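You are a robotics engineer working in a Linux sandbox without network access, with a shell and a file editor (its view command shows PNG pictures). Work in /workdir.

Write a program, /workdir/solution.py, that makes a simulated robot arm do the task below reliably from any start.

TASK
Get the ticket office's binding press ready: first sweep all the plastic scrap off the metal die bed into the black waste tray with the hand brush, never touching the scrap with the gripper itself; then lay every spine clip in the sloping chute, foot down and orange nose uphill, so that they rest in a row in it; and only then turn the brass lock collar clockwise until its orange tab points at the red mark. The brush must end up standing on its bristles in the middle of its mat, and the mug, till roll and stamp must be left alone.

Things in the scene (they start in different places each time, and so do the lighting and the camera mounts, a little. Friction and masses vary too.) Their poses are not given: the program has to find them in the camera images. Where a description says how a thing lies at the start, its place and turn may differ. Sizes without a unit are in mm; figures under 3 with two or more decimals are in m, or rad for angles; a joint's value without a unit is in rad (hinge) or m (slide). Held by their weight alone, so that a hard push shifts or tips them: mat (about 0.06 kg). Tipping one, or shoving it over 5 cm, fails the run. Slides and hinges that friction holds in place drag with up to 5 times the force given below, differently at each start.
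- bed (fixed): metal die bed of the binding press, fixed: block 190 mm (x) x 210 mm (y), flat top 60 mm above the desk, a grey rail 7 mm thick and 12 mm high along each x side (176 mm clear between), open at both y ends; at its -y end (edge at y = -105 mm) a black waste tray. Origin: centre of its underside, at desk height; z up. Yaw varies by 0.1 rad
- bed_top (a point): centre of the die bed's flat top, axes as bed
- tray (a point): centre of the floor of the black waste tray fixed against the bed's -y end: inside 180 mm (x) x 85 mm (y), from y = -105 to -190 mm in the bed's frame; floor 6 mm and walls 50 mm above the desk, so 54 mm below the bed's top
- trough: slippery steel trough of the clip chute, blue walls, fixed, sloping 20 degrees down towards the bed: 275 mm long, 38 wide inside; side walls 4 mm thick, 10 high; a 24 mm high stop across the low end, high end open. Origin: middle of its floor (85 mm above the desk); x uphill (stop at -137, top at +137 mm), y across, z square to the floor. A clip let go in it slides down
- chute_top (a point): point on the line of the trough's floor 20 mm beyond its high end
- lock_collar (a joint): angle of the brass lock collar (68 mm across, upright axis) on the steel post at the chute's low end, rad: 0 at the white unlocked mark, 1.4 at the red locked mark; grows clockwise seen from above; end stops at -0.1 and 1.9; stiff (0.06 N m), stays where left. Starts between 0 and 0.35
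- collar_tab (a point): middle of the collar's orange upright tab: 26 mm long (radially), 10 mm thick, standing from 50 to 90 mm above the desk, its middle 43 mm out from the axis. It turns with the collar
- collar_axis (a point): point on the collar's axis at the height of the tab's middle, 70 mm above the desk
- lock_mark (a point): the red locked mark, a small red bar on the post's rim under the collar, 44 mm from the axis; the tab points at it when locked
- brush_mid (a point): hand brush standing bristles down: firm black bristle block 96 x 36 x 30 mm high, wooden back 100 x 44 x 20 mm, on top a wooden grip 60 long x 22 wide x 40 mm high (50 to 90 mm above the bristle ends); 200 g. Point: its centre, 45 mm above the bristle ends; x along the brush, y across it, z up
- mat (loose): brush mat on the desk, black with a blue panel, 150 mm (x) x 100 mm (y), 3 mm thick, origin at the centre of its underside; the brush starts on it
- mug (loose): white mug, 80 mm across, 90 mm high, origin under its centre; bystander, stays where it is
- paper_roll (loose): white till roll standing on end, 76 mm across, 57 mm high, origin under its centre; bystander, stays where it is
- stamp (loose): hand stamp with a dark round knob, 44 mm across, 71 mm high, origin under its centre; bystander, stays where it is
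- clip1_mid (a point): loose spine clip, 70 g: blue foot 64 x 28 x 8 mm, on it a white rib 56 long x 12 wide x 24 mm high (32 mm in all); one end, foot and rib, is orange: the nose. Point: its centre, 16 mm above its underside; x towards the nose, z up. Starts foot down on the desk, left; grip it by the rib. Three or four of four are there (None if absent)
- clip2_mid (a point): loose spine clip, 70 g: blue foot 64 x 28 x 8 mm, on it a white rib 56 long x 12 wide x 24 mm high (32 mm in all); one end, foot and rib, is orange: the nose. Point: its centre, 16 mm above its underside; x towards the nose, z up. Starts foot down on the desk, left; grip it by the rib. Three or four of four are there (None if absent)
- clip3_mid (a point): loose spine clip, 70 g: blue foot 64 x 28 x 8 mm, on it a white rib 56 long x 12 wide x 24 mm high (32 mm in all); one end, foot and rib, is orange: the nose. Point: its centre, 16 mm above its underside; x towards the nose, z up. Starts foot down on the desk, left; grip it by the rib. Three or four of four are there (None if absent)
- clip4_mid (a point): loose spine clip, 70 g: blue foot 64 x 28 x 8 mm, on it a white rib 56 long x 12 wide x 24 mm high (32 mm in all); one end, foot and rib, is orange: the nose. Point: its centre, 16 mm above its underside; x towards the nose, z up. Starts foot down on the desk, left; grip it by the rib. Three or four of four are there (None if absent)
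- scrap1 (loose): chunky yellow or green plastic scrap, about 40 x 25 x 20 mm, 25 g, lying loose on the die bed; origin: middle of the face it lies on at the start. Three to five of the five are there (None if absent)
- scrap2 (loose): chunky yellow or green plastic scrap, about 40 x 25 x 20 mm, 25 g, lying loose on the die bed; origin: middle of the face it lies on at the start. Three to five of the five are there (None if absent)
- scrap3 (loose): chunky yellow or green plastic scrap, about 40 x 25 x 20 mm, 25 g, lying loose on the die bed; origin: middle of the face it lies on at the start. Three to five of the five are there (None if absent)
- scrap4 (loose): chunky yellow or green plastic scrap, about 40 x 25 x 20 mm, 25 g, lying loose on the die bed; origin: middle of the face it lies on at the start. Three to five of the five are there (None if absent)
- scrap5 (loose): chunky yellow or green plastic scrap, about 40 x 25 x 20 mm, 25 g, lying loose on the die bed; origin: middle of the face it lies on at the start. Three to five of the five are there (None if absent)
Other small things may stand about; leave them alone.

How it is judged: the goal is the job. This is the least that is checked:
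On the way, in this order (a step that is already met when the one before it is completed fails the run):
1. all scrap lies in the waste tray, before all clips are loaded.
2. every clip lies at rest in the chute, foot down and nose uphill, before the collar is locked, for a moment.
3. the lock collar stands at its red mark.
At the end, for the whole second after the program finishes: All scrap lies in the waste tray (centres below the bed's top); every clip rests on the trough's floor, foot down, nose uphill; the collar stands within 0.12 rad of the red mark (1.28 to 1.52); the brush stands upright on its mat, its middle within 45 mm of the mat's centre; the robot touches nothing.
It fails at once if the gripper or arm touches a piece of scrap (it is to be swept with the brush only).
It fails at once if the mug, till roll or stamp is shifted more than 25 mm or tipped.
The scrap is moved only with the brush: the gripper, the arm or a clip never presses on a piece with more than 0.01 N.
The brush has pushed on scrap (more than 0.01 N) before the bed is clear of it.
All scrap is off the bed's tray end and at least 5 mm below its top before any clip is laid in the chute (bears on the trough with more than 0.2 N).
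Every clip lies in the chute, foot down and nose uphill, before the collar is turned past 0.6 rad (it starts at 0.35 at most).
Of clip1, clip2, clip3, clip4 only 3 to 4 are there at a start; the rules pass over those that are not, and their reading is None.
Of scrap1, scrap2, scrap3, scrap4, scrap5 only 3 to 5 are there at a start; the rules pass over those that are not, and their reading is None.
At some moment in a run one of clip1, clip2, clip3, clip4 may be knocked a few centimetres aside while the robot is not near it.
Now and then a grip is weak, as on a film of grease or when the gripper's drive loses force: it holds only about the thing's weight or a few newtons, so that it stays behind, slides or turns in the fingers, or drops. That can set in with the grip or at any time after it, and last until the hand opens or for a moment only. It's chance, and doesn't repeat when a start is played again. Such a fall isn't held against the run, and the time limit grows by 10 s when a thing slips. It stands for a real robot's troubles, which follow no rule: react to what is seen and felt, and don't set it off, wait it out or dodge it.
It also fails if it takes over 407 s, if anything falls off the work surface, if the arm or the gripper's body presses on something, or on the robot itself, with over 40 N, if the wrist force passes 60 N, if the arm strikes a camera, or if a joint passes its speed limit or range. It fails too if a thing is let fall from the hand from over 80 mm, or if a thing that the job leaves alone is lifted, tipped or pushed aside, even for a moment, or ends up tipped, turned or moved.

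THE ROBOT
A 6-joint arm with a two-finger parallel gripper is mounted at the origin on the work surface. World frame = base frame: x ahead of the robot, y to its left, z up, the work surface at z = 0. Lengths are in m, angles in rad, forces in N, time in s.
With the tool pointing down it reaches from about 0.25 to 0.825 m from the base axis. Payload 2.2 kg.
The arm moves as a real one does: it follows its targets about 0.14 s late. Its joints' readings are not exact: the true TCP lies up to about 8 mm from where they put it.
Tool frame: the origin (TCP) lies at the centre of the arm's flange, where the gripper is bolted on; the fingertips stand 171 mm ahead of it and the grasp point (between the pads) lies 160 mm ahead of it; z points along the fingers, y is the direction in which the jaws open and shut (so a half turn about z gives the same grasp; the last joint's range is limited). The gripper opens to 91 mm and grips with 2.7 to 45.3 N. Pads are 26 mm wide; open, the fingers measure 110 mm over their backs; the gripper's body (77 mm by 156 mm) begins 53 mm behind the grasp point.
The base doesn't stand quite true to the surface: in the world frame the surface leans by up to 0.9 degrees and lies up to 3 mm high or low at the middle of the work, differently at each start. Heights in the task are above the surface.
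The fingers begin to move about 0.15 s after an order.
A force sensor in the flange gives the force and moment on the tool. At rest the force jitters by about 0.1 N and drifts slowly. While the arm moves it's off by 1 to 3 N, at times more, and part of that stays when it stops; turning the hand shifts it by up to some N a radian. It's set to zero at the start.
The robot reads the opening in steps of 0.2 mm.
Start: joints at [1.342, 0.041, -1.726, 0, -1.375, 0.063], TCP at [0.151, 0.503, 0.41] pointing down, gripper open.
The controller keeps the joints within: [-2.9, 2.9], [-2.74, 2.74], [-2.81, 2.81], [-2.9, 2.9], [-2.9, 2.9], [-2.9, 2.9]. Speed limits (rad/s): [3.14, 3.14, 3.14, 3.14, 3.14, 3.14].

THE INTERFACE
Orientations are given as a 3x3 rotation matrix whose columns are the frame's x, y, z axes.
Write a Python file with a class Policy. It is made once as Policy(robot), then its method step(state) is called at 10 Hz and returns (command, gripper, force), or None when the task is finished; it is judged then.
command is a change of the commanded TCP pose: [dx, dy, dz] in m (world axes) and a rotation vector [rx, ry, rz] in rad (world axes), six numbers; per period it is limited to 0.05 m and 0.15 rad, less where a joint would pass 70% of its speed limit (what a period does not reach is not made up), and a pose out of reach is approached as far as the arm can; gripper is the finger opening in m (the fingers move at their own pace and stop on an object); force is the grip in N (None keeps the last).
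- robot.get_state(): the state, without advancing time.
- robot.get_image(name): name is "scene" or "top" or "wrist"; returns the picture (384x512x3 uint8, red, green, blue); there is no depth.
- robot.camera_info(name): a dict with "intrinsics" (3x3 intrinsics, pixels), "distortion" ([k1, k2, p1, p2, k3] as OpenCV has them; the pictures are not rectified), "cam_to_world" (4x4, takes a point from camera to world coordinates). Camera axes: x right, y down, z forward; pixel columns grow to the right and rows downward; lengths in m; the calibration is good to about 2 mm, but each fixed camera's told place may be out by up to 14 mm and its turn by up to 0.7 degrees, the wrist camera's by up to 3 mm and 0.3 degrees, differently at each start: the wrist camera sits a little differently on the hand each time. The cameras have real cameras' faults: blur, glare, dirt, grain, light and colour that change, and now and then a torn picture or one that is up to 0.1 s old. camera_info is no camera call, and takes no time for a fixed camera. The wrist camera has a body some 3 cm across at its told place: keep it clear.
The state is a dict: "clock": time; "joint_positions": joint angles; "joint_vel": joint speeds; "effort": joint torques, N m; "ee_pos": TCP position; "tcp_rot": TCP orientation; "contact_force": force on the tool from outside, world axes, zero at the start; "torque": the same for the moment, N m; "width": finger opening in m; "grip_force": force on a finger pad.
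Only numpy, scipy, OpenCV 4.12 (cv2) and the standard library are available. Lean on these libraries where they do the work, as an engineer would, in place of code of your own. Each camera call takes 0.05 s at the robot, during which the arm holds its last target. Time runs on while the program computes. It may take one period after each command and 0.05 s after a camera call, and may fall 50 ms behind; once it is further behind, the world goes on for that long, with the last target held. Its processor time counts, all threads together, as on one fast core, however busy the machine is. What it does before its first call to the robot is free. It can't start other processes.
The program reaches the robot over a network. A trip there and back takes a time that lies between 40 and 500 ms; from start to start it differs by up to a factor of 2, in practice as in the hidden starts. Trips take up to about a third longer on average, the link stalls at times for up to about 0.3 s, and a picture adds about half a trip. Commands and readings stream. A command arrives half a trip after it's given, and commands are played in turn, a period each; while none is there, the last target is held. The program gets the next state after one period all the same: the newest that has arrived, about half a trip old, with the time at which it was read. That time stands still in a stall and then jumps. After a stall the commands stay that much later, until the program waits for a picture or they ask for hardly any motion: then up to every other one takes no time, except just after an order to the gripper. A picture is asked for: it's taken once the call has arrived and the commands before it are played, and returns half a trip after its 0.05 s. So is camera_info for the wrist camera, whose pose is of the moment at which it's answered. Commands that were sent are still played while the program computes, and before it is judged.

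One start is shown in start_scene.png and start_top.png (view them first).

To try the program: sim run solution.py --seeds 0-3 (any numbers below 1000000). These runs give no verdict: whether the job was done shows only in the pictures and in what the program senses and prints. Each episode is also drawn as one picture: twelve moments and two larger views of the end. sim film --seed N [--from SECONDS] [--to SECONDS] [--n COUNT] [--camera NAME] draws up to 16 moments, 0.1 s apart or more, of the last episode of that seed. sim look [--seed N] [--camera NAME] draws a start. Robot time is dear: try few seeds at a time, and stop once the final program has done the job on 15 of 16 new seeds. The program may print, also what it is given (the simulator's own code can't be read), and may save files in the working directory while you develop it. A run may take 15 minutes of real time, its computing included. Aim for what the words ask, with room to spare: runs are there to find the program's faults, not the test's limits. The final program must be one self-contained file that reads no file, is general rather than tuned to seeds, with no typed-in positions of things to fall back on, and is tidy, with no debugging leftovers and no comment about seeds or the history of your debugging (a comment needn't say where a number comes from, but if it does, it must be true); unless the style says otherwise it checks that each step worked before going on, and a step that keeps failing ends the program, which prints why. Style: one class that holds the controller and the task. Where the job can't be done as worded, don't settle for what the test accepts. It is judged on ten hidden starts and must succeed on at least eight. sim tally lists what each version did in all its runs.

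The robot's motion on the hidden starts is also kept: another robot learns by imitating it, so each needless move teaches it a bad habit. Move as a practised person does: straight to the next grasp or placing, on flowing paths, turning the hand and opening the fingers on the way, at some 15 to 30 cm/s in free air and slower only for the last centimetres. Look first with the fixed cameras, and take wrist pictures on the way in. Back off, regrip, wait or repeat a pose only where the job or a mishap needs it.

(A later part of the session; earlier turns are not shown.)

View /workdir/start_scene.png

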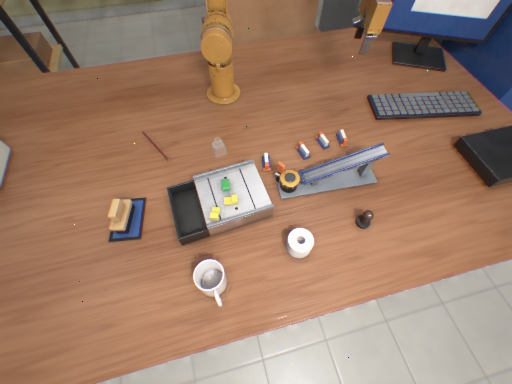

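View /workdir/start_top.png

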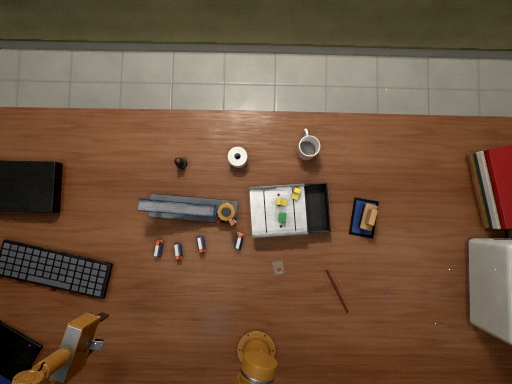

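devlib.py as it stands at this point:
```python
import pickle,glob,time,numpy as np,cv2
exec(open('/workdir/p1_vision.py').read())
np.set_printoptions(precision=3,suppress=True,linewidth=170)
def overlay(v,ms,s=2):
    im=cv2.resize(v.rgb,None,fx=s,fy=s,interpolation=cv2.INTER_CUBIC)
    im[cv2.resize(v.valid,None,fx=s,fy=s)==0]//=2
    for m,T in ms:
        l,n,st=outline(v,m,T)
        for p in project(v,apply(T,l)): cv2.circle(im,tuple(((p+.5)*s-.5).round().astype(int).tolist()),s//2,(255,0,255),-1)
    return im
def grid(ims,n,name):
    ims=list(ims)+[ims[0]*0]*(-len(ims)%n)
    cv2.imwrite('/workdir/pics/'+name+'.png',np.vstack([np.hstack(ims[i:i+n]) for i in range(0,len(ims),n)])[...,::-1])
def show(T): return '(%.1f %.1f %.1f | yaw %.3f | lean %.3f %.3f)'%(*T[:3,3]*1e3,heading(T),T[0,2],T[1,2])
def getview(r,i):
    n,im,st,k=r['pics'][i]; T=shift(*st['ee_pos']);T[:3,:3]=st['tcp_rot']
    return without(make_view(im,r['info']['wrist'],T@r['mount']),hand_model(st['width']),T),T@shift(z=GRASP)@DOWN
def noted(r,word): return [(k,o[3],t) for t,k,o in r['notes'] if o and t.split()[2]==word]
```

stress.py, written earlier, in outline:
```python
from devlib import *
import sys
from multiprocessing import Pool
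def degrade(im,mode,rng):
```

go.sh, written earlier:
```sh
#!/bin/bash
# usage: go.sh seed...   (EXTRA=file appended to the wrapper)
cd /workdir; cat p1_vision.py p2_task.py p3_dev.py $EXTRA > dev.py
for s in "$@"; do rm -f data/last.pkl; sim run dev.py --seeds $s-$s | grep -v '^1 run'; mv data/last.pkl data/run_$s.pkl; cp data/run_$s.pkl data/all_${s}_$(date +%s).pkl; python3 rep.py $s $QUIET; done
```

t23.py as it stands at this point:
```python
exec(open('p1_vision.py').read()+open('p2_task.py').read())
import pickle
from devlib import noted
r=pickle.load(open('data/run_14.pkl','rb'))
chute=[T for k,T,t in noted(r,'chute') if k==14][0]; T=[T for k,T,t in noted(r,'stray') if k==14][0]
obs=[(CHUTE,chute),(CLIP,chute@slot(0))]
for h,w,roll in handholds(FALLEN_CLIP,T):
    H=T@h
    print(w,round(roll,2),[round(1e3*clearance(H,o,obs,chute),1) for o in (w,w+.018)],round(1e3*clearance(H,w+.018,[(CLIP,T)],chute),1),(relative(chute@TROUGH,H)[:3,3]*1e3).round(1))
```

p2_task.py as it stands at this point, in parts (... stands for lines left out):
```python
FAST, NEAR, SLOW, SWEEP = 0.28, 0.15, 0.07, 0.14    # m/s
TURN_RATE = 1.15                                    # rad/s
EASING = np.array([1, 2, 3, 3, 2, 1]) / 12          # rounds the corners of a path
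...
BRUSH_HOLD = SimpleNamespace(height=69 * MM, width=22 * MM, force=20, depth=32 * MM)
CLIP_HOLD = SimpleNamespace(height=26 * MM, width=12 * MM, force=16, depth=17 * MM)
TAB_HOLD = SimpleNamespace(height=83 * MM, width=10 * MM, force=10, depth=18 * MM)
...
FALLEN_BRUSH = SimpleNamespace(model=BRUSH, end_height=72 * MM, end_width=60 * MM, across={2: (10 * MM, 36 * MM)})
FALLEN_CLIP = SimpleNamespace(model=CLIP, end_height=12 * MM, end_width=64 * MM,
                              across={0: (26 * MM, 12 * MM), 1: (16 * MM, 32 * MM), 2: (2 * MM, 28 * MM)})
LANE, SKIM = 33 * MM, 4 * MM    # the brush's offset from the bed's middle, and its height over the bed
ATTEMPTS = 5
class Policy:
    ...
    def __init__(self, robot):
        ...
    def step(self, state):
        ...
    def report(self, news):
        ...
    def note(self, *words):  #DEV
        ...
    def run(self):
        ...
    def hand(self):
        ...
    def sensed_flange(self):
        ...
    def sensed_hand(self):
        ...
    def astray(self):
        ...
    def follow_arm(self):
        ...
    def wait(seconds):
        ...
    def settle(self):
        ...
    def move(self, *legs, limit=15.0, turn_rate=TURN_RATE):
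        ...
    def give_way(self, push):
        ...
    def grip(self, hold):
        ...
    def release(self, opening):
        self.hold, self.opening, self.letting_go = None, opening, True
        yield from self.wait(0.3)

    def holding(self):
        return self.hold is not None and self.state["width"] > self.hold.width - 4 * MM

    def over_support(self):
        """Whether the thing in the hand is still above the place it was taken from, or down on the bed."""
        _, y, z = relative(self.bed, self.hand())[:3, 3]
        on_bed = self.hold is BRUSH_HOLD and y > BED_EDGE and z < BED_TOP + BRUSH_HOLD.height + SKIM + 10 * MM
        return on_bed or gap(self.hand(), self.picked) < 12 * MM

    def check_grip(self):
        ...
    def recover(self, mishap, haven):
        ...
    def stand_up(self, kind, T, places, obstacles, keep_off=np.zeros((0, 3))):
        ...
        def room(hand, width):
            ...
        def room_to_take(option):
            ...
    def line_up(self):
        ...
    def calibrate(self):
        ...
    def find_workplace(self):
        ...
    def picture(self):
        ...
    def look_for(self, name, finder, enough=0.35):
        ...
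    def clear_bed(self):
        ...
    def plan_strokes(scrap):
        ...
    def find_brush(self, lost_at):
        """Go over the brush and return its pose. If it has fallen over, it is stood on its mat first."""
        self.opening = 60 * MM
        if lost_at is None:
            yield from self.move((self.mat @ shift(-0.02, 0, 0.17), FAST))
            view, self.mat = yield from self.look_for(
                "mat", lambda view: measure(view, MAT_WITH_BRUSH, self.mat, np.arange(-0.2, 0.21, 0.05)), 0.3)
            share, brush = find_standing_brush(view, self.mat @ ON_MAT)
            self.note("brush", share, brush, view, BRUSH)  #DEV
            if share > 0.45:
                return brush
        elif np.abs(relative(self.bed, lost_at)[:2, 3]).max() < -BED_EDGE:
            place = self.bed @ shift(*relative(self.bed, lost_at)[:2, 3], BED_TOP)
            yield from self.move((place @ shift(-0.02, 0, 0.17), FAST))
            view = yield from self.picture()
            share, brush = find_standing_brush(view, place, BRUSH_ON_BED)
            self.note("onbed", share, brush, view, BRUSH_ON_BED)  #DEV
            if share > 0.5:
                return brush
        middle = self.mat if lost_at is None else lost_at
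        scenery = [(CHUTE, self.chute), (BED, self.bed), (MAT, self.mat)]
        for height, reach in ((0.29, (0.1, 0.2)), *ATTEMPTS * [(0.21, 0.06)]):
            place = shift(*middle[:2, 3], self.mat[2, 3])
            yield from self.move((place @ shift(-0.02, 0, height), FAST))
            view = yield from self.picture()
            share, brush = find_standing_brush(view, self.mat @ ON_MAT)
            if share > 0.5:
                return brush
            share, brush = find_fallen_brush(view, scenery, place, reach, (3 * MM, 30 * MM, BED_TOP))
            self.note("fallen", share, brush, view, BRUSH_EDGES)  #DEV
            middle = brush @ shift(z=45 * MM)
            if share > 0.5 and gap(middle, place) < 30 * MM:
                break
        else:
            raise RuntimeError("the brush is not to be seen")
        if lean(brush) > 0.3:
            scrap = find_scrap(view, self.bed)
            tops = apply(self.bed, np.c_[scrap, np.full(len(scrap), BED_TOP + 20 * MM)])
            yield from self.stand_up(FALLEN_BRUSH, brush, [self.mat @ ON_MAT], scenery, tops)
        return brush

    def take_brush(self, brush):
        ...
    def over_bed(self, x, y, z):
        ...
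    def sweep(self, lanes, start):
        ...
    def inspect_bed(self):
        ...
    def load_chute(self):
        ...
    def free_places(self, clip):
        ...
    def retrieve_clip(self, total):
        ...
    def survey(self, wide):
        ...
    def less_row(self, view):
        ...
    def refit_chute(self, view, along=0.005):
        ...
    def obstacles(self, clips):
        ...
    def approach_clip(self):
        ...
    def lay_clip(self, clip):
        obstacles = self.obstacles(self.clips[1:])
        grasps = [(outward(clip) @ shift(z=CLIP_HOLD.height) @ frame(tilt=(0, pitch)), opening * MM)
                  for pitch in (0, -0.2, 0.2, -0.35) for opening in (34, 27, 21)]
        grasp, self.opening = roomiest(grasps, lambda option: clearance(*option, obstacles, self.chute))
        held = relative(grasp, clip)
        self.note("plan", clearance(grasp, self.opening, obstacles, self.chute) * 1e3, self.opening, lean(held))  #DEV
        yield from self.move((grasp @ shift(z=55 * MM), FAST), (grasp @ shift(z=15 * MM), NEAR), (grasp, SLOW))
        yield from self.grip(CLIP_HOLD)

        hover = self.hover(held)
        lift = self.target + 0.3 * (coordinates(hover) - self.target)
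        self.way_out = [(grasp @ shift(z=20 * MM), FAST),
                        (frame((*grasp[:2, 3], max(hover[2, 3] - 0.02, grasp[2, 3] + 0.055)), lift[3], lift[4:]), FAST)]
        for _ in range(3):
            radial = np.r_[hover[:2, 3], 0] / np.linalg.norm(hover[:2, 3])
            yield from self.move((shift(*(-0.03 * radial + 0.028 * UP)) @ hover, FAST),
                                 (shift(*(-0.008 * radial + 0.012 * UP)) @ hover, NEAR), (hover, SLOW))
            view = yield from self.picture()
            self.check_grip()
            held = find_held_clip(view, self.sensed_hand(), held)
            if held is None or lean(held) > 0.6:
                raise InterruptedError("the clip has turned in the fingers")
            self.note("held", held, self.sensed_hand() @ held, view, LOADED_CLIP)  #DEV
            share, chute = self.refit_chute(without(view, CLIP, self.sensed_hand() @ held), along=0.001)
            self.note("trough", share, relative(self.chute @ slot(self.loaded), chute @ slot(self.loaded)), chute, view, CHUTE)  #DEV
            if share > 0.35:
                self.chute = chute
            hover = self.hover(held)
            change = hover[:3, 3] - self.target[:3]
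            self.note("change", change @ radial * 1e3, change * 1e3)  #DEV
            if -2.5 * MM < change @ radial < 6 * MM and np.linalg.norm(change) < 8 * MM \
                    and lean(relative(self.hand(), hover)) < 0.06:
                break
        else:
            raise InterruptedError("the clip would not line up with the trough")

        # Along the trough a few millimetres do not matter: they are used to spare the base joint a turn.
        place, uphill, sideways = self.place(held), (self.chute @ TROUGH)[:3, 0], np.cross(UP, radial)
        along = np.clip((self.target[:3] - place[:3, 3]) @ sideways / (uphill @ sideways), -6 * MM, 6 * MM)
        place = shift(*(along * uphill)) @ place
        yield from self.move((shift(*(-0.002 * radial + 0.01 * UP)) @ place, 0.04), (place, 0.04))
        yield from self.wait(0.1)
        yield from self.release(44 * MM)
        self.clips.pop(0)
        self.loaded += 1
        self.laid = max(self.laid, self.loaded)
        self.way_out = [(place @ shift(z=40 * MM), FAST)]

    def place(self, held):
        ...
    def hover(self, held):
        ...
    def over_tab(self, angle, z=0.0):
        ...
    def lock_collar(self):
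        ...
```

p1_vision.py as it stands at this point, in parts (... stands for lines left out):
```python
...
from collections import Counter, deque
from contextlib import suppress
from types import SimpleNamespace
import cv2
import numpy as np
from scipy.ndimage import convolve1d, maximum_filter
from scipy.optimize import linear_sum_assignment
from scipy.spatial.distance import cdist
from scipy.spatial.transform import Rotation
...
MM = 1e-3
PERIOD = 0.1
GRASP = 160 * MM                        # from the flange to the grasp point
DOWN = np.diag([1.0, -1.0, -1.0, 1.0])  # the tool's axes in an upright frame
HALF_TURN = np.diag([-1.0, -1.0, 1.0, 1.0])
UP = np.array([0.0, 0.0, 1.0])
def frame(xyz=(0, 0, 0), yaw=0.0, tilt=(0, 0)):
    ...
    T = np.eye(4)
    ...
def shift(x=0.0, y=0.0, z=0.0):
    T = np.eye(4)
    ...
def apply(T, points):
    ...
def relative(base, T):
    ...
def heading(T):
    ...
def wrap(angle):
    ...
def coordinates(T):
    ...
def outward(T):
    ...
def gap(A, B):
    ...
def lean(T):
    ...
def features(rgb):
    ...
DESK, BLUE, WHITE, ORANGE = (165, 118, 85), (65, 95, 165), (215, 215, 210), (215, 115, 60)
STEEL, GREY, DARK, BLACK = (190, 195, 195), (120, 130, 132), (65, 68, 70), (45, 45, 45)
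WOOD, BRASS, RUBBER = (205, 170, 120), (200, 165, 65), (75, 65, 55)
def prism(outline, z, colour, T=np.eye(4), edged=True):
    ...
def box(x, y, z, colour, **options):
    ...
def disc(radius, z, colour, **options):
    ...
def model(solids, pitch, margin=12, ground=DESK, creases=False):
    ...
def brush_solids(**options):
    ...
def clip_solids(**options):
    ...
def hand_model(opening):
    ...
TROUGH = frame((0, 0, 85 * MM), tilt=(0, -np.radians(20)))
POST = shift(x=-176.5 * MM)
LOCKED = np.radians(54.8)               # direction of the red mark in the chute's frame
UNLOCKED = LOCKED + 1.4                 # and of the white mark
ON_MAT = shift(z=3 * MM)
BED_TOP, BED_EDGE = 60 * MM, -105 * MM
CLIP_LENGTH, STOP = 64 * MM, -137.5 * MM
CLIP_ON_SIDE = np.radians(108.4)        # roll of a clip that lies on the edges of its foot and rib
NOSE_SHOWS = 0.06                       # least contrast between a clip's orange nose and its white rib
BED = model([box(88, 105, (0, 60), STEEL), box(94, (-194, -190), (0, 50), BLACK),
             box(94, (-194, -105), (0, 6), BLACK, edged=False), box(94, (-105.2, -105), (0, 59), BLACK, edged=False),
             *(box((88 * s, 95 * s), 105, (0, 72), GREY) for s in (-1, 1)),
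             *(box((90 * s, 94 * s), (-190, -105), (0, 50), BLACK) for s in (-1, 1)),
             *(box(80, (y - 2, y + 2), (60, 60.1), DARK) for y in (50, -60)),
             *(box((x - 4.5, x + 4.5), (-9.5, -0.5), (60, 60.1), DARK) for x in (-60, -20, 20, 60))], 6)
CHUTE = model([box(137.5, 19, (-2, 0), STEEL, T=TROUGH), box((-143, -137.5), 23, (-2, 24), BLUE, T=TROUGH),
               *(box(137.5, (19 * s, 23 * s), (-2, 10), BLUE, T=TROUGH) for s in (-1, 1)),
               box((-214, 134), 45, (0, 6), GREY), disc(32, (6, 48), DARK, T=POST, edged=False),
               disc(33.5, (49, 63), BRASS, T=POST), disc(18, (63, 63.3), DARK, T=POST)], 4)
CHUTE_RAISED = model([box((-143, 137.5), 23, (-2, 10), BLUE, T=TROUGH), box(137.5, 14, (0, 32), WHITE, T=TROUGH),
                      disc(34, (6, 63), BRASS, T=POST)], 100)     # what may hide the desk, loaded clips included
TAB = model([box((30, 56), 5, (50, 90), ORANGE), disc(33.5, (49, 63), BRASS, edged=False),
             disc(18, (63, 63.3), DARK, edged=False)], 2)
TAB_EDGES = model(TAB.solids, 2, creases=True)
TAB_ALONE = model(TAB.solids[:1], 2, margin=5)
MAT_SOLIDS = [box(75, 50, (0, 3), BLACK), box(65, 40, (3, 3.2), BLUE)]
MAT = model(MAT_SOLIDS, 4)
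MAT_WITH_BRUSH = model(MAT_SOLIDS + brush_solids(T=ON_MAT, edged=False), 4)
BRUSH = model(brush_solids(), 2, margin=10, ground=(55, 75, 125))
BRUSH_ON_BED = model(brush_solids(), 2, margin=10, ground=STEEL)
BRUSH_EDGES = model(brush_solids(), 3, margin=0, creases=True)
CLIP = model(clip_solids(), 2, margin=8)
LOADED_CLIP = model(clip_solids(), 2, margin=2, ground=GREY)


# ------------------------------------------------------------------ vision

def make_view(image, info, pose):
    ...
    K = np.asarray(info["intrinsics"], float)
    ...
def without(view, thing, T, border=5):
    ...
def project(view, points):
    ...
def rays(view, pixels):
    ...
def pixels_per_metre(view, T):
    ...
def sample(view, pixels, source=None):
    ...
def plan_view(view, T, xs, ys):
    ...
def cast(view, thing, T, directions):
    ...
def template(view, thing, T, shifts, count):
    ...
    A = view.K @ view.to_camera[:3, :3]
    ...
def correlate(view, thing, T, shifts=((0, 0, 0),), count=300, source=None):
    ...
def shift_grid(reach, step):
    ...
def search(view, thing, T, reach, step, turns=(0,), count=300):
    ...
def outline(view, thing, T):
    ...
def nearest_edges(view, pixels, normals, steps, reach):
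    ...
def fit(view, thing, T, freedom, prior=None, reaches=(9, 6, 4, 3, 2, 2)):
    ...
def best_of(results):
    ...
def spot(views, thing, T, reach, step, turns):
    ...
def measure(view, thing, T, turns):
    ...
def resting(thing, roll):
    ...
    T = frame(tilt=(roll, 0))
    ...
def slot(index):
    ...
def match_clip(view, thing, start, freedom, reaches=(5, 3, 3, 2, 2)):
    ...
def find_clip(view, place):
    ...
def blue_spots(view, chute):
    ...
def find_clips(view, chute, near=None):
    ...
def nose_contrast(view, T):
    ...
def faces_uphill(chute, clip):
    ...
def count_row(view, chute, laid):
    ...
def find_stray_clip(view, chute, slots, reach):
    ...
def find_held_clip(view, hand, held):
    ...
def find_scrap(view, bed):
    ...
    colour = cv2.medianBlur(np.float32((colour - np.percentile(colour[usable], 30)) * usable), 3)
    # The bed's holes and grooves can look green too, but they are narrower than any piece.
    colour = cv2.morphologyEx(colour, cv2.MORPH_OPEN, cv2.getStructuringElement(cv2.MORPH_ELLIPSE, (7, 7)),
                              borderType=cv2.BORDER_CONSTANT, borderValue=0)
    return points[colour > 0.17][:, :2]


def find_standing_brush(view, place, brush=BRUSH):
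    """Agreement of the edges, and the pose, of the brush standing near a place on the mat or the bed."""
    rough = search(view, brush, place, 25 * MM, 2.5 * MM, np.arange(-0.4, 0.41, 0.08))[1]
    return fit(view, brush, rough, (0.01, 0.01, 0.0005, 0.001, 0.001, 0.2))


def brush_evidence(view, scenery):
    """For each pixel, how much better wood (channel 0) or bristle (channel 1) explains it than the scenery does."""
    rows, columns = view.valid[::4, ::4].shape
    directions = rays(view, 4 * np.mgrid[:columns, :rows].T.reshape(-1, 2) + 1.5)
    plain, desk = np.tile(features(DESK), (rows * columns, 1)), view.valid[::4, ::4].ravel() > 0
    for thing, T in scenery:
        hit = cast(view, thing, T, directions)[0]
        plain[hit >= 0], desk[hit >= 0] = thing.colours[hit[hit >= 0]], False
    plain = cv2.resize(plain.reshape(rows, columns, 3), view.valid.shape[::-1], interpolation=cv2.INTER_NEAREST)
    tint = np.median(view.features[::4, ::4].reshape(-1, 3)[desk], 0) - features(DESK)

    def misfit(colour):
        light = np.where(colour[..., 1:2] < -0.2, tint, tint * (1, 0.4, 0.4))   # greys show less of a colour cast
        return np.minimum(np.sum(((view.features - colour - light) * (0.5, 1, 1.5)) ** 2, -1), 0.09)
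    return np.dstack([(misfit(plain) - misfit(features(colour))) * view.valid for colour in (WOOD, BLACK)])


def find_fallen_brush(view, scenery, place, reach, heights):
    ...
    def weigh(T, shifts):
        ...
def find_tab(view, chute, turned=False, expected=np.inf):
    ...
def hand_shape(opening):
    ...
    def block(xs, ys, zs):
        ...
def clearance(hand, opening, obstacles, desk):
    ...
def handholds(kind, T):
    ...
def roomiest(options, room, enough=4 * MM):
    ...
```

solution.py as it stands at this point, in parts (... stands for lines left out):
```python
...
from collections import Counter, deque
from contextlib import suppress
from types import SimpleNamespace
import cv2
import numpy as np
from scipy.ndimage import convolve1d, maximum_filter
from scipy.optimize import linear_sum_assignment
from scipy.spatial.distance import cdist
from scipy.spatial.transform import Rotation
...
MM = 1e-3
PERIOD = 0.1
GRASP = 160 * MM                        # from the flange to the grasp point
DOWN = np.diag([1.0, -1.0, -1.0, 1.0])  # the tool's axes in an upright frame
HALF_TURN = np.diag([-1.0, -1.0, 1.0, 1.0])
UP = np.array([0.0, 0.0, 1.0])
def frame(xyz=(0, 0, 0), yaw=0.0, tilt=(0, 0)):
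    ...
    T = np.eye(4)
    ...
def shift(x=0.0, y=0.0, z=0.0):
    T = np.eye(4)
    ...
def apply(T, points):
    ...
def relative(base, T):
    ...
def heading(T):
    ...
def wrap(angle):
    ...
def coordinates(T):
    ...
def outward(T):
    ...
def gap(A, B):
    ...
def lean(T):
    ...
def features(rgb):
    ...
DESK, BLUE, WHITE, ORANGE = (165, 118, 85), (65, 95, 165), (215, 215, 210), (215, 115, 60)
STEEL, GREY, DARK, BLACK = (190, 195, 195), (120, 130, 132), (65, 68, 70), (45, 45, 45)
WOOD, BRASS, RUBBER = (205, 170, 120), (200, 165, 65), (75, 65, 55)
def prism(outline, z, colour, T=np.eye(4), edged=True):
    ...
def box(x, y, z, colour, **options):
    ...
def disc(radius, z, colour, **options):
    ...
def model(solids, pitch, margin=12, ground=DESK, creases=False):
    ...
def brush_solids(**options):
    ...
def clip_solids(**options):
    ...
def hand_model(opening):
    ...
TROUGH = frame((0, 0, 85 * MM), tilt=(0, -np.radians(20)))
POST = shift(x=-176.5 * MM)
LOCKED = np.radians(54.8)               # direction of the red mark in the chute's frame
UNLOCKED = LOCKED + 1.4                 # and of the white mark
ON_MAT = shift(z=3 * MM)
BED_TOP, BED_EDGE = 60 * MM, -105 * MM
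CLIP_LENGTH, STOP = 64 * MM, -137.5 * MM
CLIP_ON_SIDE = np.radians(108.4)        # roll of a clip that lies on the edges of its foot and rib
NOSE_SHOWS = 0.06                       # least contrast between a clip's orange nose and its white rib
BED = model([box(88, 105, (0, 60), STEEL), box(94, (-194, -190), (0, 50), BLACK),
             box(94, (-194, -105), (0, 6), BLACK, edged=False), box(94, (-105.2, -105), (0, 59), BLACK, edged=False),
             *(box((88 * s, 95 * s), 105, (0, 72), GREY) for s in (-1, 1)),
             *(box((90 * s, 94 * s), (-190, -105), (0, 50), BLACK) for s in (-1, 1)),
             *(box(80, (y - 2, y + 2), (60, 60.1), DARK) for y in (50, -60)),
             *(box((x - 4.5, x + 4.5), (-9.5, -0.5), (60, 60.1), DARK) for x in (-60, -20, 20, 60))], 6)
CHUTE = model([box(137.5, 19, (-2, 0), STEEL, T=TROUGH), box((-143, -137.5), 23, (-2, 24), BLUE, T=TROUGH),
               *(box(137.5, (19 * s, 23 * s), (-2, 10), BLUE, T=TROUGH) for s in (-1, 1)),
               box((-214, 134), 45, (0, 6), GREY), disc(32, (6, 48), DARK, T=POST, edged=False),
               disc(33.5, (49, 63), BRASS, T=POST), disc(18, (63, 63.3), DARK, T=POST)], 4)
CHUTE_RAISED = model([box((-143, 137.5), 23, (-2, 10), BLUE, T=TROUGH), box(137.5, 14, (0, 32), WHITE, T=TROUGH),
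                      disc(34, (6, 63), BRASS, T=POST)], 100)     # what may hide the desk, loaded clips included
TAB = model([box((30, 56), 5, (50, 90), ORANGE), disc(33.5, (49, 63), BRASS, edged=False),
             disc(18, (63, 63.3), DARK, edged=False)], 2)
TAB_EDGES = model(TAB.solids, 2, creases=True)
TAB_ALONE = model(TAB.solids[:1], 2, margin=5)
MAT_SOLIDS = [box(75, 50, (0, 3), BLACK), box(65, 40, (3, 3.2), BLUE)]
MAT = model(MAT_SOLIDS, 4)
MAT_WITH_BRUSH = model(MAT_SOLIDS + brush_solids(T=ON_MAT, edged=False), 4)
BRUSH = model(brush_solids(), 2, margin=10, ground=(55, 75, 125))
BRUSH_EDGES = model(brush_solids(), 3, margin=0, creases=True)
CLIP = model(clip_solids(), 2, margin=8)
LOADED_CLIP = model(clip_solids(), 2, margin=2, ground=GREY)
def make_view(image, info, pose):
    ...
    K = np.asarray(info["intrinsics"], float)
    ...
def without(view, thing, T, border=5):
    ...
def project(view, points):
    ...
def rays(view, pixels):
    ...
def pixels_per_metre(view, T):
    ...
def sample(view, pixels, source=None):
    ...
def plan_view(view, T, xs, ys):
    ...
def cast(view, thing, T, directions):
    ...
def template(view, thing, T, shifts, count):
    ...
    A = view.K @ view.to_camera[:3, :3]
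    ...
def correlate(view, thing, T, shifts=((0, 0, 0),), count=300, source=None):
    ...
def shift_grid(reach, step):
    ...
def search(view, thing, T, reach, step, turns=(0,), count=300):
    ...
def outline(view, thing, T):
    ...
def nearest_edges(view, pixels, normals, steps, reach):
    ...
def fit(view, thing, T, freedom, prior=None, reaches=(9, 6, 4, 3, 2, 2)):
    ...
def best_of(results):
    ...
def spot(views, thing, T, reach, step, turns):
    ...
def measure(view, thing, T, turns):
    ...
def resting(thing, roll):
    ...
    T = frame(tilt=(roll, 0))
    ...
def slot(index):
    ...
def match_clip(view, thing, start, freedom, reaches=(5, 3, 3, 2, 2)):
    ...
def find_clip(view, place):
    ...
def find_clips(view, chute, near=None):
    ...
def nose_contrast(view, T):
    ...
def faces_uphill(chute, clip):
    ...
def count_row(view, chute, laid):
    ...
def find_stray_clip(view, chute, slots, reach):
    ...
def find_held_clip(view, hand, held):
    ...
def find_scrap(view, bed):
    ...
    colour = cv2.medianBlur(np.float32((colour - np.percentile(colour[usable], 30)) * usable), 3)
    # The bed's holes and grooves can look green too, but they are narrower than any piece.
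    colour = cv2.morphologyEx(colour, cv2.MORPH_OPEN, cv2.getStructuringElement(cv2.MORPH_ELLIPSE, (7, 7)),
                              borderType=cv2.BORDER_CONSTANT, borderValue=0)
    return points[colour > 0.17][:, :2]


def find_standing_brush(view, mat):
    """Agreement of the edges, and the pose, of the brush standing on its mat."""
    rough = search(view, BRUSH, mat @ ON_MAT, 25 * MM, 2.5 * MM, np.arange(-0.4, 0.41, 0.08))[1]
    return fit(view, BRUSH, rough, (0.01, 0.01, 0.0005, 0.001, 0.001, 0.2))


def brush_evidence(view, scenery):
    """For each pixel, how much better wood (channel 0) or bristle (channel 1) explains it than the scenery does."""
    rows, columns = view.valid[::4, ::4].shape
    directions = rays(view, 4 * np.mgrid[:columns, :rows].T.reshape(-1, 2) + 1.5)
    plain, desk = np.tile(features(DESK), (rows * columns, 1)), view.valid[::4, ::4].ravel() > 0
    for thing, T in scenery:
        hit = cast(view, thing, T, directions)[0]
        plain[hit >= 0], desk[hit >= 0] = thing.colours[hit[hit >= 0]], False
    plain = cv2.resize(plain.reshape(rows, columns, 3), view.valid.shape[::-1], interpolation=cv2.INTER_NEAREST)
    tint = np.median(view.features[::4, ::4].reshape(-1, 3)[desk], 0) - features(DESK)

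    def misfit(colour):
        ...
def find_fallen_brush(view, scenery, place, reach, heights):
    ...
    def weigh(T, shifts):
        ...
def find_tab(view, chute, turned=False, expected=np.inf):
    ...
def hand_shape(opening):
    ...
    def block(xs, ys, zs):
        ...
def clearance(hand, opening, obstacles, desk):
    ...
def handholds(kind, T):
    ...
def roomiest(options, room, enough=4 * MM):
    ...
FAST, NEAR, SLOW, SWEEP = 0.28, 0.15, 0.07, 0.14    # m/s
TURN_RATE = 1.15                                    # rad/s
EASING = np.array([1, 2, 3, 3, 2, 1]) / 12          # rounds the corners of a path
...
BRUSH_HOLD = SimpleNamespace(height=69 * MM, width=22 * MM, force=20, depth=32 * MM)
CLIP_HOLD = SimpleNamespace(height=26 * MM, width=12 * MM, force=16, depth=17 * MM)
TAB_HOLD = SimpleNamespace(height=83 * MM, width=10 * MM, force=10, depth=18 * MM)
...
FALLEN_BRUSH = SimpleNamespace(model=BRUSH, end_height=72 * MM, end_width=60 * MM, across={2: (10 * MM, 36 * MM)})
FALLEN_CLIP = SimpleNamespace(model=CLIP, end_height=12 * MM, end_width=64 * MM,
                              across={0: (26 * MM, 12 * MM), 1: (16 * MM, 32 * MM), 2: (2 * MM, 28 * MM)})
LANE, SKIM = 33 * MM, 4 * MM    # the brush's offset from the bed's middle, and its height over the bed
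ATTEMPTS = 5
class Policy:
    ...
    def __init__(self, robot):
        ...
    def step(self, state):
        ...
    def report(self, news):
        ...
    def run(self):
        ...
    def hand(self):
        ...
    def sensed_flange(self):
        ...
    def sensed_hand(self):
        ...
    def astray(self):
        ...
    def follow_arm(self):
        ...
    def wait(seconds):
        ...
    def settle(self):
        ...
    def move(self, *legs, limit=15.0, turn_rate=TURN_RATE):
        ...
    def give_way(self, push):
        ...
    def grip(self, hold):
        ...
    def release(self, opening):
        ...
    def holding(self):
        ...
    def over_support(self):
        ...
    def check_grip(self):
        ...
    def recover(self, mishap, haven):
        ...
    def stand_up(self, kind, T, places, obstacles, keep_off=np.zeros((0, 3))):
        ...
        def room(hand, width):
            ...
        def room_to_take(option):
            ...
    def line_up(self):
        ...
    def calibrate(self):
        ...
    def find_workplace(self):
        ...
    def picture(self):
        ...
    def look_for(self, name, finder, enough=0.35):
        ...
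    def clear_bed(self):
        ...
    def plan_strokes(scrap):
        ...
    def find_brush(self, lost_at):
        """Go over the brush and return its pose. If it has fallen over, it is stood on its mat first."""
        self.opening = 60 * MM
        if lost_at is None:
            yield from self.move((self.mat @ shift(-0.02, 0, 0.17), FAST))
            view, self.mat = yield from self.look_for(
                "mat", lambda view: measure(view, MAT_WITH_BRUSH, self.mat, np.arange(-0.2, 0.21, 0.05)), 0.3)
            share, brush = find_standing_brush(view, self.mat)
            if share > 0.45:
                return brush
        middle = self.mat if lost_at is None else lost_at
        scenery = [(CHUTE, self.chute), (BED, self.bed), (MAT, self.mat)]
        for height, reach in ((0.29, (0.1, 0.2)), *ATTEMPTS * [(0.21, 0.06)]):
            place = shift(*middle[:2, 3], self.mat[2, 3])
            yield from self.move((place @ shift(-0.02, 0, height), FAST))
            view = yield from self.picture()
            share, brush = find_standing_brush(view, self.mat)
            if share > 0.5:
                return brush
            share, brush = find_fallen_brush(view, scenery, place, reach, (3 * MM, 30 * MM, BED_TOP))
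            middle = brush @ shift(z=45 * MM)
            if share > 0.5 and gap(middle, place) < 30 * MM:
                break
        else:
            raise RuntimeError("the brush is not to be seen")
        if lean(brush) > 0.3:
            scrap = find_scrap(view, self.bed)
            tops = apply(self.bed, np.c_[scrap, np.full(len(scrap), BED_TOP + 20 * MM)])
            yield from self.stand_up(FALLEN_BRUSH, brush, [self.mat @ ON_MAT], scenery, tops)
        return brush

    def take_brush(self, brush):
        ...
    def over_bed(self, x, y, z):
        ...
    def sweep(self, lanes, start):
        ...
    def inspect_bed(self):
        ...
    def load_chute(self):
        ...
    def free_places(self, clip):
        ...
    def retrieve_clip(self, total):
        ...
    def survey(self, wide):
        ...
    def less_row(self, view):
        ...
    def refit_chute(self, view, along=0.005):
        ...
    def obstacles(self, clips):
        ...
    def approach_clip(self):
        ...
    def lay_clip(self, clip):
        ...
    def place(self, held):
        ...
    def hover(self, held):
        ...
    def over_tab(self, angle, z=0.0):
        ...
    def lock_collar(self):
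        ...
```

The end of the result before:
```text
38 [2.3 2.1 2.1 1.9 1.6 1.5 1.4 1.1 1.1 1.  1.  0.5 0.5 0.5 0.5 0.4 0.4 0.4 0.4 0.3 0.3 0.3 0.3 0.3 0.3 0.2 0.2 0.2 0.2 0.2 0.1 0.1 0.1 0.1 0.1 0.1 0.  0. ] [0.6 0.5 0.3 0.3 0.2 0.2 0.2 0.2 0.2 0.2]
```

```bash
cd /workdir; python3 - <<'E'
s=open('p2_task.py').read()
old=s[s.index("        grasps = [(outward(clip) @ shift(z=CLIP_HOLD.height)"):s.index("        held = relative(grasp, clip)")]
new='''        grasps = [(outward(clip) @ shift(along * MM, 0, CLIP_HOLD.height) @ frame(tilt=(0, pitch)), opening * MM)
                  for pitch in (0, -0.2, 0.2, -0.35) for along in (0, -12, 12) for opening in (34, 27, 24, 22, 20)]
        grasp, self.opening = roomiest(grasps, lambda option: min(clearance(*option, obstacles, self.chute),
                                                                  (option[1] - CLIP_HOLD.width) / 2), 5.5 * MM)
'''
s=s.replace(old,new)
open('p2_task.py','w').write(s)
E
./go.sh 612 | grep -v 'change\|trough'; cat > bump.txt <<'E'
    def check_grip(s,_base=Core.check_grip):
        _base(s)
        if s.hold is BRUSH_HOLD and not hasattr(s,'bumped'):
            x,y,z=relative(s.bed,s.hand())[:3,3]
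            if z<.135 and -.06<y<-.02: s.bumped=1; raise InterruptedError('injected')
    def load_chute(s):
        raise RuntimeError('test over'); yield
E
EXTRA=bump.txt ./go.sh 608
```

```text
seed 612: ran (81.53 s, 2.02 s of it while the program computed)
  peaks (forces smoothed over 0.04 s; joint_speed as a share of its limit): {'wrist_N': 20.4, 'joint_speed': 0.49}
  printed:
    22.3 s: the bed is clear and the brush is back on its mat
    70.7 s: 4 clips lie in the chute
    79.9 s: the collar's tab is 0.02 rad from the red mark
seed 612 drawn, picture: /workdir/pics/film_100_612.png
   0.0 #0 fingers 0.593 (0.4 0.6 1.1|0.000|-0.000 0.000)
   0.0 #2 spot 0.751 0.642 0.740
   6.4 #3 bed 0.782 (503.1 -107.7 9.6|-0.061|0.002 0.010)
   6.4 #3 scrap 1317 [0.074 0.007]
   9.0 #4 mat 0.815 (549.6 -415.2 8.8|-0.122|-0.000 0.000)
   9.0 #4 brush 0.858 (540.7 -423.5 11.8|-0.289|-0.000 0.000)
   11.4 #4 grip 22.000 19.995
   22.3 #5 bed 0.894 (503.2 -108.2 9.6|-0.060|0.002 0.010)
   22.3 #5 parked 0 0.909 0.881 (548.8 -415.6 11.6|-0.125|-0.000 0.000)
   25.8 #6 chute 0.909 (553.4 260.5 10.3|1.518|0.017 -0.008)
   25.8 #6 clip (436.0 62.6 11.0|-0.311|-0.012 -0.014)
   25.8 #6 clip (430.1 240.3 12.8|2.862|0.012 0.014)
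   25.8 #6 clip (448.8 270.7 12.7|3.051|0.009 0.016)
   25.8 #6 clip (451.8 401.1 13.4|0.154|-0.005 -0.018)
   25.8 #6 row 0 tab 0.248
   28.7 #7 near (438.2 60.1 11.7|-0.306|-0.012 -0.014)
   28.7 #7 plan 8.489 0.034 0.000
   31.0 #7 grip 12.000 15.992
   34.7 #8 held (-0.0 0.1 -26.0|-0.000|0.000 -0.000) (546.2 177.9 86.2|1.512|-0.002 -0.351)
   39.5 #9 near (428.6 238.7 11.9|2.848|0.010 0.010)
   39.5 #9 near (447.5 268.5 12.1|3.052|0.008 0.012)
   39.5 #9 plan 4.607 0.022 0.000
   41.7 #9 grip 12.000 15.916
   45.0 #10 held (-12.0 -0.2 -26.0|3.142|-0.000 -0.000) (550.8 236.5 108.4|1.512|-0.007 -0.347)
   49.8 #11 near (448.2 270.1 12.0|3.066|0.008 0.008)
   49.8 #11 plan 15.589 0.034 0.000
   52.1 #11 grip 12.000 15.951
   55.6 #12 held (0.0 -0.3 -26.0|3.142|0.000 -0.000) (553.1 295.5 130.3|1.512|-0.011 -0.347)
   60.5 #13 near (450.3 401.6 13.0|0.132|-0.006 -0.009)
   60.5 #13 plan 16.118 0.034 0.000
   62.8 #13 grip 12.000 16.000
   66.1 #14 held (0.0 0.5 -26.0|-0.000|-0.000 -0.000) (555.4 356.2 152.8|1.513|-0.012 -0.350)
   70.7 #15 chute 0.798 (553.9 259.8 9.9|1.518|0.010 -0.006)
   70.7 #15 row 4 tab 0.245
   73.4 #16 chute 0.758 (556.5 258.0 8.9|1.518|0.011 -0.006)
   73.4 #16 tab 0.708 0.283 (547.2 81.7 7.9|-2.692|0.011 -0.006)
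   75.5 #16 grip 10.000 10.003
   79.9 #17 chute 0.698 (554.9 256.2 7.8|1.521|0.009 -0.006)
   79.9 #17 tab 0.753 1.424 (546.2 79.9 6.7|2.453|0.009 -0.006)
seed 608: ran (32.86 s, 4.86 s of it while the program computed)
  peaks (forces smoothed over 0.04 s; joint_speed as a share of its limit): {'wrist_N': 3.35, 'joint_speed': 0.23}
  printed:
    14.0 s: injected; trying again
    30.8 s: stopped: the brush is not to be seen
seed 608 drawn, picture: /workdir/pics/film_101_608.png
   0.0 #0 fingers 0.693 (-1.6 -0.9 -0.6|0.000|-0.000 0.000)
   0.0 #2 spot 0.753 0.725 0.797
   6.3 #3 bed 0.756 (562.8 -131.5 6.9|-0.028|0.000 0.000)
   6.3 #3 scrap 1001 [0.048 0.011]
   8.9 #4 mat 0.812 (560.6 -427.7 4.5|-0.140|-0.001 0.000)
   8.9 #4 brush 0.861 (554.6 -424.2 7.7|-0.336|-0.001 0.001)
   11.1 #4 grip 22.000 19.958
   14.0 #4 MISHAP injected
   16.8 #5 onbed 0.319 (555.5 -155.3 67.1|-0.030|0.000 0.000)
   18.7 #6 fallen 0.386 (644.3 44.9 62.7|0.367|-0.207 -0.021)
   22.1 #7 fallen 0.401 (635.6 76.3 64.0|-1.502|-0.685 -0.088)
   24.3 #8 fallen 0.311 (598.2 48.0 4.6|-1.246|0.454 0.252)
   26.5 #9 fallen 0.315 (600.8 40.1 10.7|-0.953|0.365 0.492)
   28.6 #10 fallen 0.290 (613.1 52.8 10.2|-0.894|0.299 0.238)
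   30.8 #11 fallen 0.286 (611.9 65.5 -2.7|-1.245|0.288 0.140)
```

```bash
cd /workdir; cat > t43.py <<'E'
from devlib import *
r=pickle.load(open('data/run_608.pkl','rb')); ims=[]
T=noted(r,'onbed')[0][1]
for k in (5,6):
    v,h=getview(r,k); ims+=[overlay(v,[])[:560,100:900],overlay(v,[(BRUSH_EDGES,T)])[:560,100:900]]
grid(ims,2,'t')
E
python3 t43.py
```

View /workdir/pics/t.png

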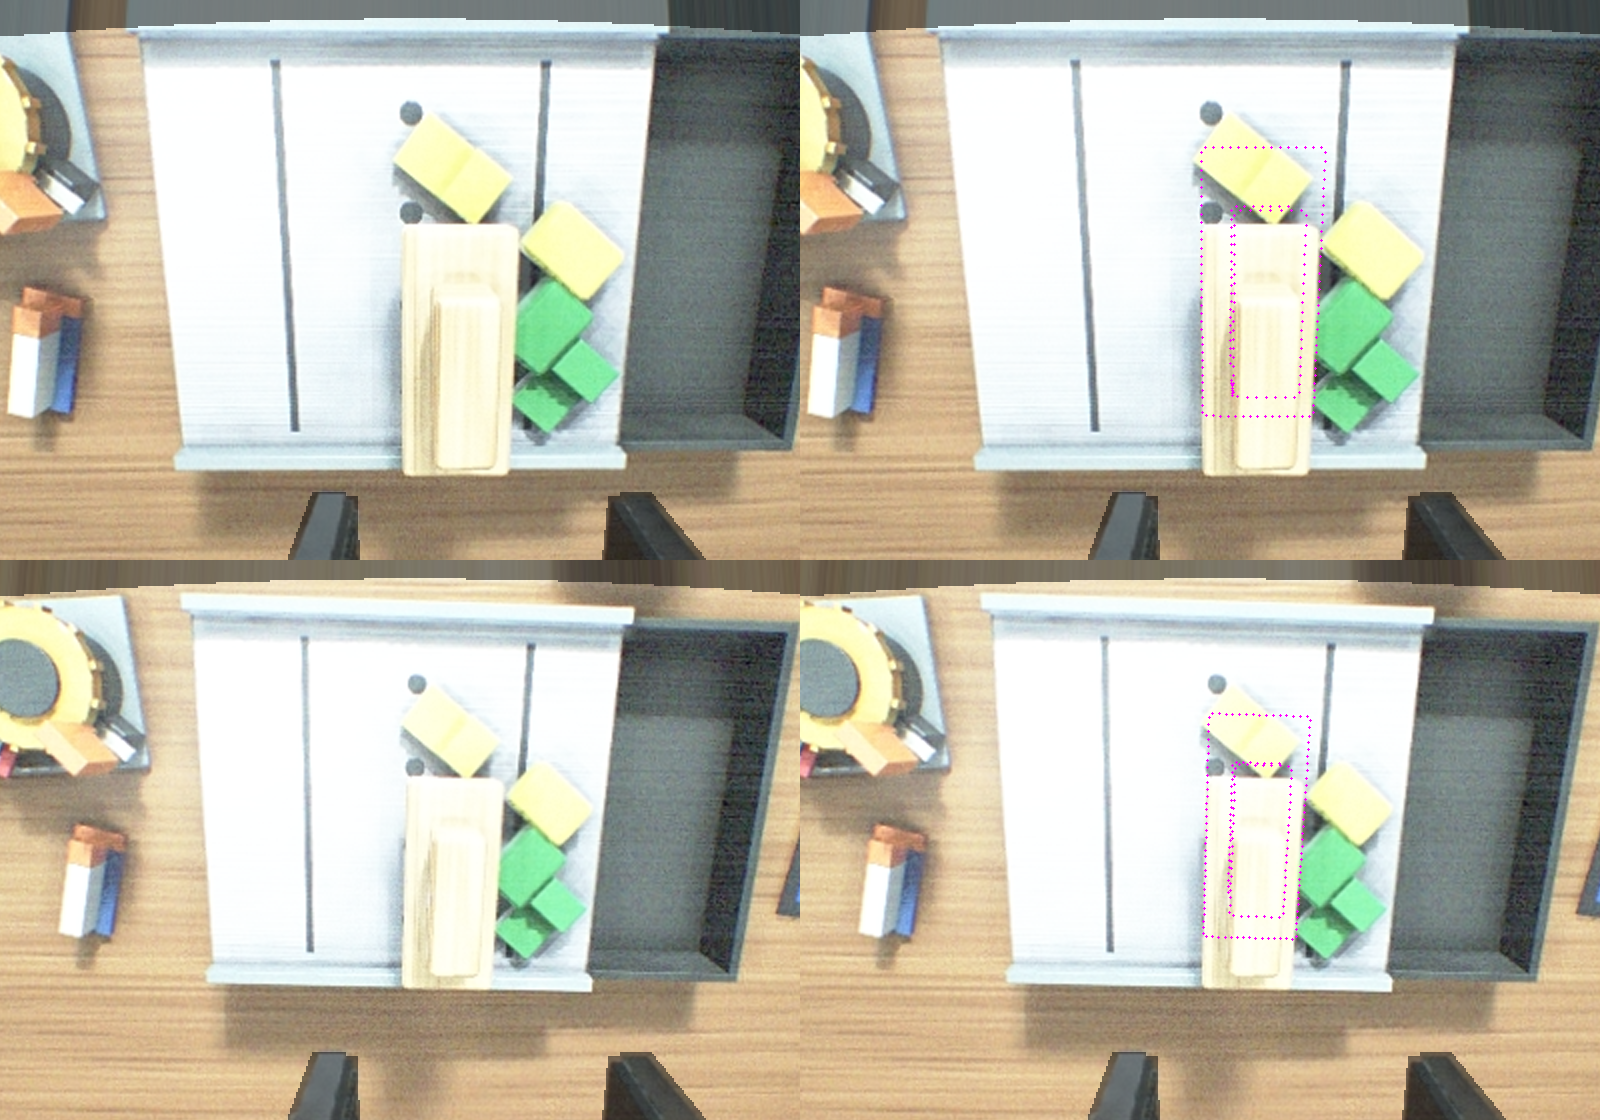

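```bash
cd /workdir; cat > t44.py <<'E'
from stress import *
def onbed(view,place,m):
    return best_of(fit(view,m,place@shift(*o),(.005,.005,.001,.002,.002,.05),reaches=(7,5,3,2,2)) for o in shift_grid(6*MM,6*MM))
r=pickle.load(open('data/run_608.pkl','rb')); bed=noted(r,'bed')[0][1]; P=list(r['pics'])
hand=getview(r,5)[1]; place=bed@shift(*(relative(bed,hand)[:2,3]+(.02,0)),BED_TOP)
for mode in ('none','hotgreen','dark','blur'):
    r['pics'][5]=(P[5][0],degrade(P[5][1],mode,np.random.default_rng(0)),*P[5][2:]); v=getview(r,5)[0]
    for m in (BRUSH_ON_BED,BRUSH_EDGES):
        s,T=onbed(v,place,m); print(mode,'%.2f'%s,show(relative(place,T)),'elsewhere',['%.2f'%onbed(v,place@shift(*o),m)[0] for o in ((0,.06,0),(.04,0,0),(0,-.05,0),(0,.025,0))])
r['pics']=P
scen=[(CHUTE,r['end']['chute']),(BED,bed),(MAT,r['end']['mat'])]
import devlib
def ev(view, scenery):
    rows, columns = view.valid[::4, ::4].shape
    directions = rays(view, 4 * np.mgrid[:columns, :rows].T.reshape(-1, 2) + 1.5)
    plain, desk = np.tile(features(DESK), (rows * columns, 1)), view.valid[::4, ::4].ravel() > 0
    for thing, T in scenery:
        hit = cast(view, thing, T, directions)[0]
        plain[hit >= 0], desk[hit >= 0] = thing.colours[hit[hit >= 0]], False
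    plain = cv2.resize(plain.reshape(rows, columns, 3), view.valid.shape[::-1], interpolation=cv2.INTER_NEAREST)
    tint = np.median(view.features[::4, ::4].reshape(-1, 3)[desk], 0) - features(DESK)
    def misfit(colour,t=1):
        light = t*np.where(colour[..., 1:2] < -0.2, tint, tint * (1, 0.4, 0.4))
        return np.minimum(np.sum(((view.features - colour - light) * (0.5, 1, 1.5)) ** 2, -1), 0.09)
    return np.dstack([(misfit(plain)-np.minimum(misfit(features(WOOD)),misfit(features((255,245,205)),0)))*view.valid,(misfit(plain) - misfit(features(BLACK))) * view.valid])
old=devlib.brush_evidence; ims=[]
for e in (old,ev):
    devlib.brush_evidence=e; v=getview(r,6)[0]; pl=shift(*place[:2,3],r['end']['mat'][2,3])
    s,T=find_fallen_brush(v,scen,pl,(.1,.2),(.003,.03,.06)); print('%.2f'%s,show(relative(place,T)))
    x=e(v,scen); ims.append(np.clip(np.dstack([x[...,0],x[...,1],-x[...,0]])*2800,0,255).astype(np.uint8))
grid(ims,2,'t')
E
python3 t44.py
```

View /workdir/pics/t.png

```text
none 0.65 (0.6 -0.7 0.7 | yaw -0.014 | lean -0.000 0.000) elsewhere ['0.09', '0.38', '0.23', '0.31']
none 0.74 (0.1 -0.7 -0.5 | yaw -0.002 | lean -0.000 0.000) elsewhere ['0.18', '0.37', '0.40', '0.46']
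hotgreen 0.42 (0.7 -1.3 0.4 | yaw -0.020 | lean 0.000 0.000) elsewhere ['0.26', '0.40', '0.44', '0.32']
hotgreen 0.70 (0.4 -0.7 -0.3 | yaw 0.001 | lean -0.000 0.000) elsewhere ['0.32', '0.45', '0.61', '0.50']
dark 0.58 (-5.7 -0.7 0.0 | yaw -0.010 | lean 0.000 0.000) elsewhere ['0.51', '0.52', '0.44', '0.52']
dark 0.75 (4.8 -0.8 0.0 | yaw -0.002 | lean -0.000 -0.000) elsewhere ['0.70', '0.72', '0.70', '0.75']
blur 0.44 (0.3 -0.8 0.3 | yaw -0.009 | lean 0.000 0.000) elsewhere ['0.10', '0.31', '0.32', '0.26']
blur 0.56 (0.4 -0.8 0.1 | yaw -0.003 | lean 0.000 0.000) elsewhere ['0.18', '0.39', '0.42', '0.40']
0.36 (91.2 227.6 5.0 | yaw 0.192 | lean 0.140 -0.732)
0.43 (92.9 232.7 -2.2 | yaw 0.078 | lean -0.080 -0.775)
```

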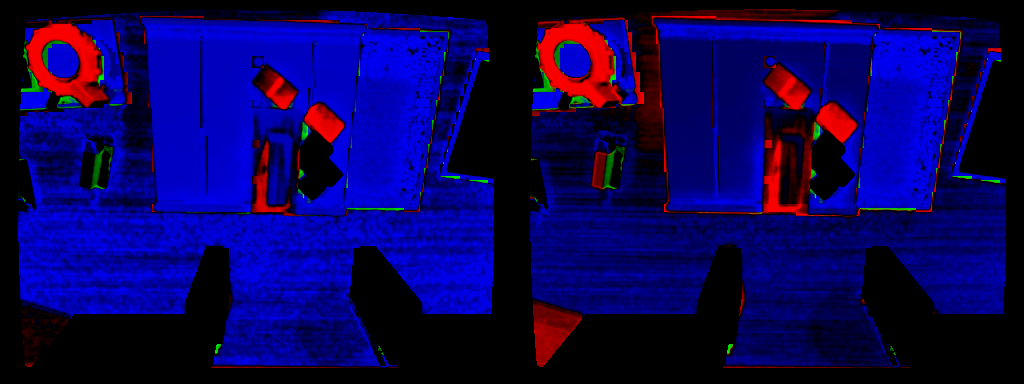

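```bash
cd /workdir; python3 - <<'E'
s=open('p1_vision.py').read()
old=s[s.index("def find_standing_brush("):s.index("def brush_evidence(")]
new='''def find_standing_brush(view, mat):
    """Agreement of the edges, and the pose, of the brush standing on its mat."""
    rough = search(view, BRUSH, mat @ ON_MAT, 25 * MM, 2.5 * MM, np.arange(-0.4, 0.41, 0.08))[1]
    return fit(view, BRUSH, rough, (0.01, 0.01, 0.0005, 0.001, 0.001, 0.2))


def confirm_brush(view, place):
    """Agreement of the edges, and the pose, of the brush standing where it was put down."""
    return best_of(fit(view, BRUSH_EDGES, place @ shift(*offset), (0.005, 0.005, 0.001, 0.002, 0.002, 0.05),
                       reaches=(7, 5, 3, 2, 2)) for offset in shift_grid(6 * MM, 6 * MM))


'''
s=s.replace(old,new).replace("BRUSH_ON_BED = model(brush_solids(), 2, margin=10, ground=STEEL)\n","")
open('p1_vision.py','w').write(s)
s=open('p2_task.py').read()
s=s.replace("find_standing_brush(view, self.mat @ ON_MAT)","find_standing_brush(view, self.mat)")
s=s.replace("elif np.abs(relative(self.bed, lost_at)[:2, 3]).max() < -BED_EDGE:","elif self.down_on_bed(lost_at):")
s=s.replace("find_standing_brush(view, place, BRUSH_ON_BED)","confirm_brush(view, place)").replace("view, BRUSH_ON_BED)  #DEV\n            if share > 0.5:","view, BRUSH_EDGES)  #DEV\n            if share > 0.52:")
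old=s[s.index("    def over_support(self):"):s.index("    def check_grip(")]
new='''    def down_on_bed(self, hand):
        """Whether a brush in the hand at this pose would be on the bed, or all but."""
        _, y, z = relative(self.bed, hand)[:3, 3]
        return y > BED_EDGE and z < BED_TOP + BRUSH_HOLD.height + SKIM + 10 * MM

    def over_support(self):
        """Whether the thing in the hand is still above the place it was taken from, or down on the bed."""
        return self.hold is BRUSH_HOLD and self.down_on_bed(self.hand()) or gap(self.hand(), self.picked) < 12 * MM

'''
s=s.replace(old,new)
s=s.replace("""            share, brush = find_fallen_brush(view, scenery,""","""            view = without(view, CHUTE_RAISED, self.chute, 31)      # the brass collar looks much like wood
            share, brush = find_fallen_brush(view, scenery,""")
open('p2_task.py','w').write(s)
s=open('stress.py').read(); s=s.replace("M@ON_MAT)","M)"); open('stress.py','w').write(s)
E
cat > t45.py <<'E'
from devlib import *
r=pickle.load(open('data/run_608.pkl','rb')); bed=noted(r,'bed')[0][1]
hand=getview(r,5)[1]; place=bed@shift(*(relative(bed,hand)[:2,3]+(.02,0)),BED_TOP)
scen=[(CHUTE,r['end']['chute']),(BED,bed),(MAT,r['end']['mat'])]
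for k,reach in ((6,(.1,.2)),(5,.06)):
    v=without(getview(r,k)[0],CHUTE_RAISED,r['end']['chute'],31)
    s,T=find_fallen_brush(v,scen,shift(*place[:2,3],r['end']['mat'][2,3]),reach,(.003,.03,.06)); print('%.2f'%s,show(relative(place,T)))
E
python3 t45.py; EXTRA=bump.txt ./go.sh 608 | tail -14
```

```text
0.26 (0.0 -56.4 -72.7 | yaw -0.187 | lean -0.077 0.160)
0.80 (-1.6 1.1 -2.9 | yaw -0.004 | lean 0.026 -0.046)
    28.4 s: stopped: test over
seed 608 drawn, picture: /workdir/pics/film_102_608.png
   0.0 #0 fingers 0.693 (-1.6 -0.9 -0.6|0.000|-0.000 0.000)
   0.0 #2 spot 0.753 0.725 0.797
   6.3 #3 bed 0.744 (562.8 -131.5 7.0|-0.028|0.000 -0.000)
   6.3 #3 scrap 846 [0.048 0.011]
   8.7 #4 mat 0.812 (560.7 -427.7 4.6|-0.141|-0.001 0.000)
   8.7 #4 brush 0.870 (554.6 -424.2 7.8|-0.336|-0.001 0.001)
   10.9 #4 grip 22.000 19.956
   13.8 #4 MISHAP injected
   16.8 #5 onbed 0.722 (529.4 -154.4 66.5|-0.029|0.000 0.000)
   19.1 #5 grip 22.000 19.921
   28.4 #6 bed 0.859 (563.8 -132.5 7.7|-0.028|-0.001 0.001)
   28.4 #6 parked 0 0.736 1.565 (559.1 -427.8 7.6|-0.138|-0.001 0.000)
```

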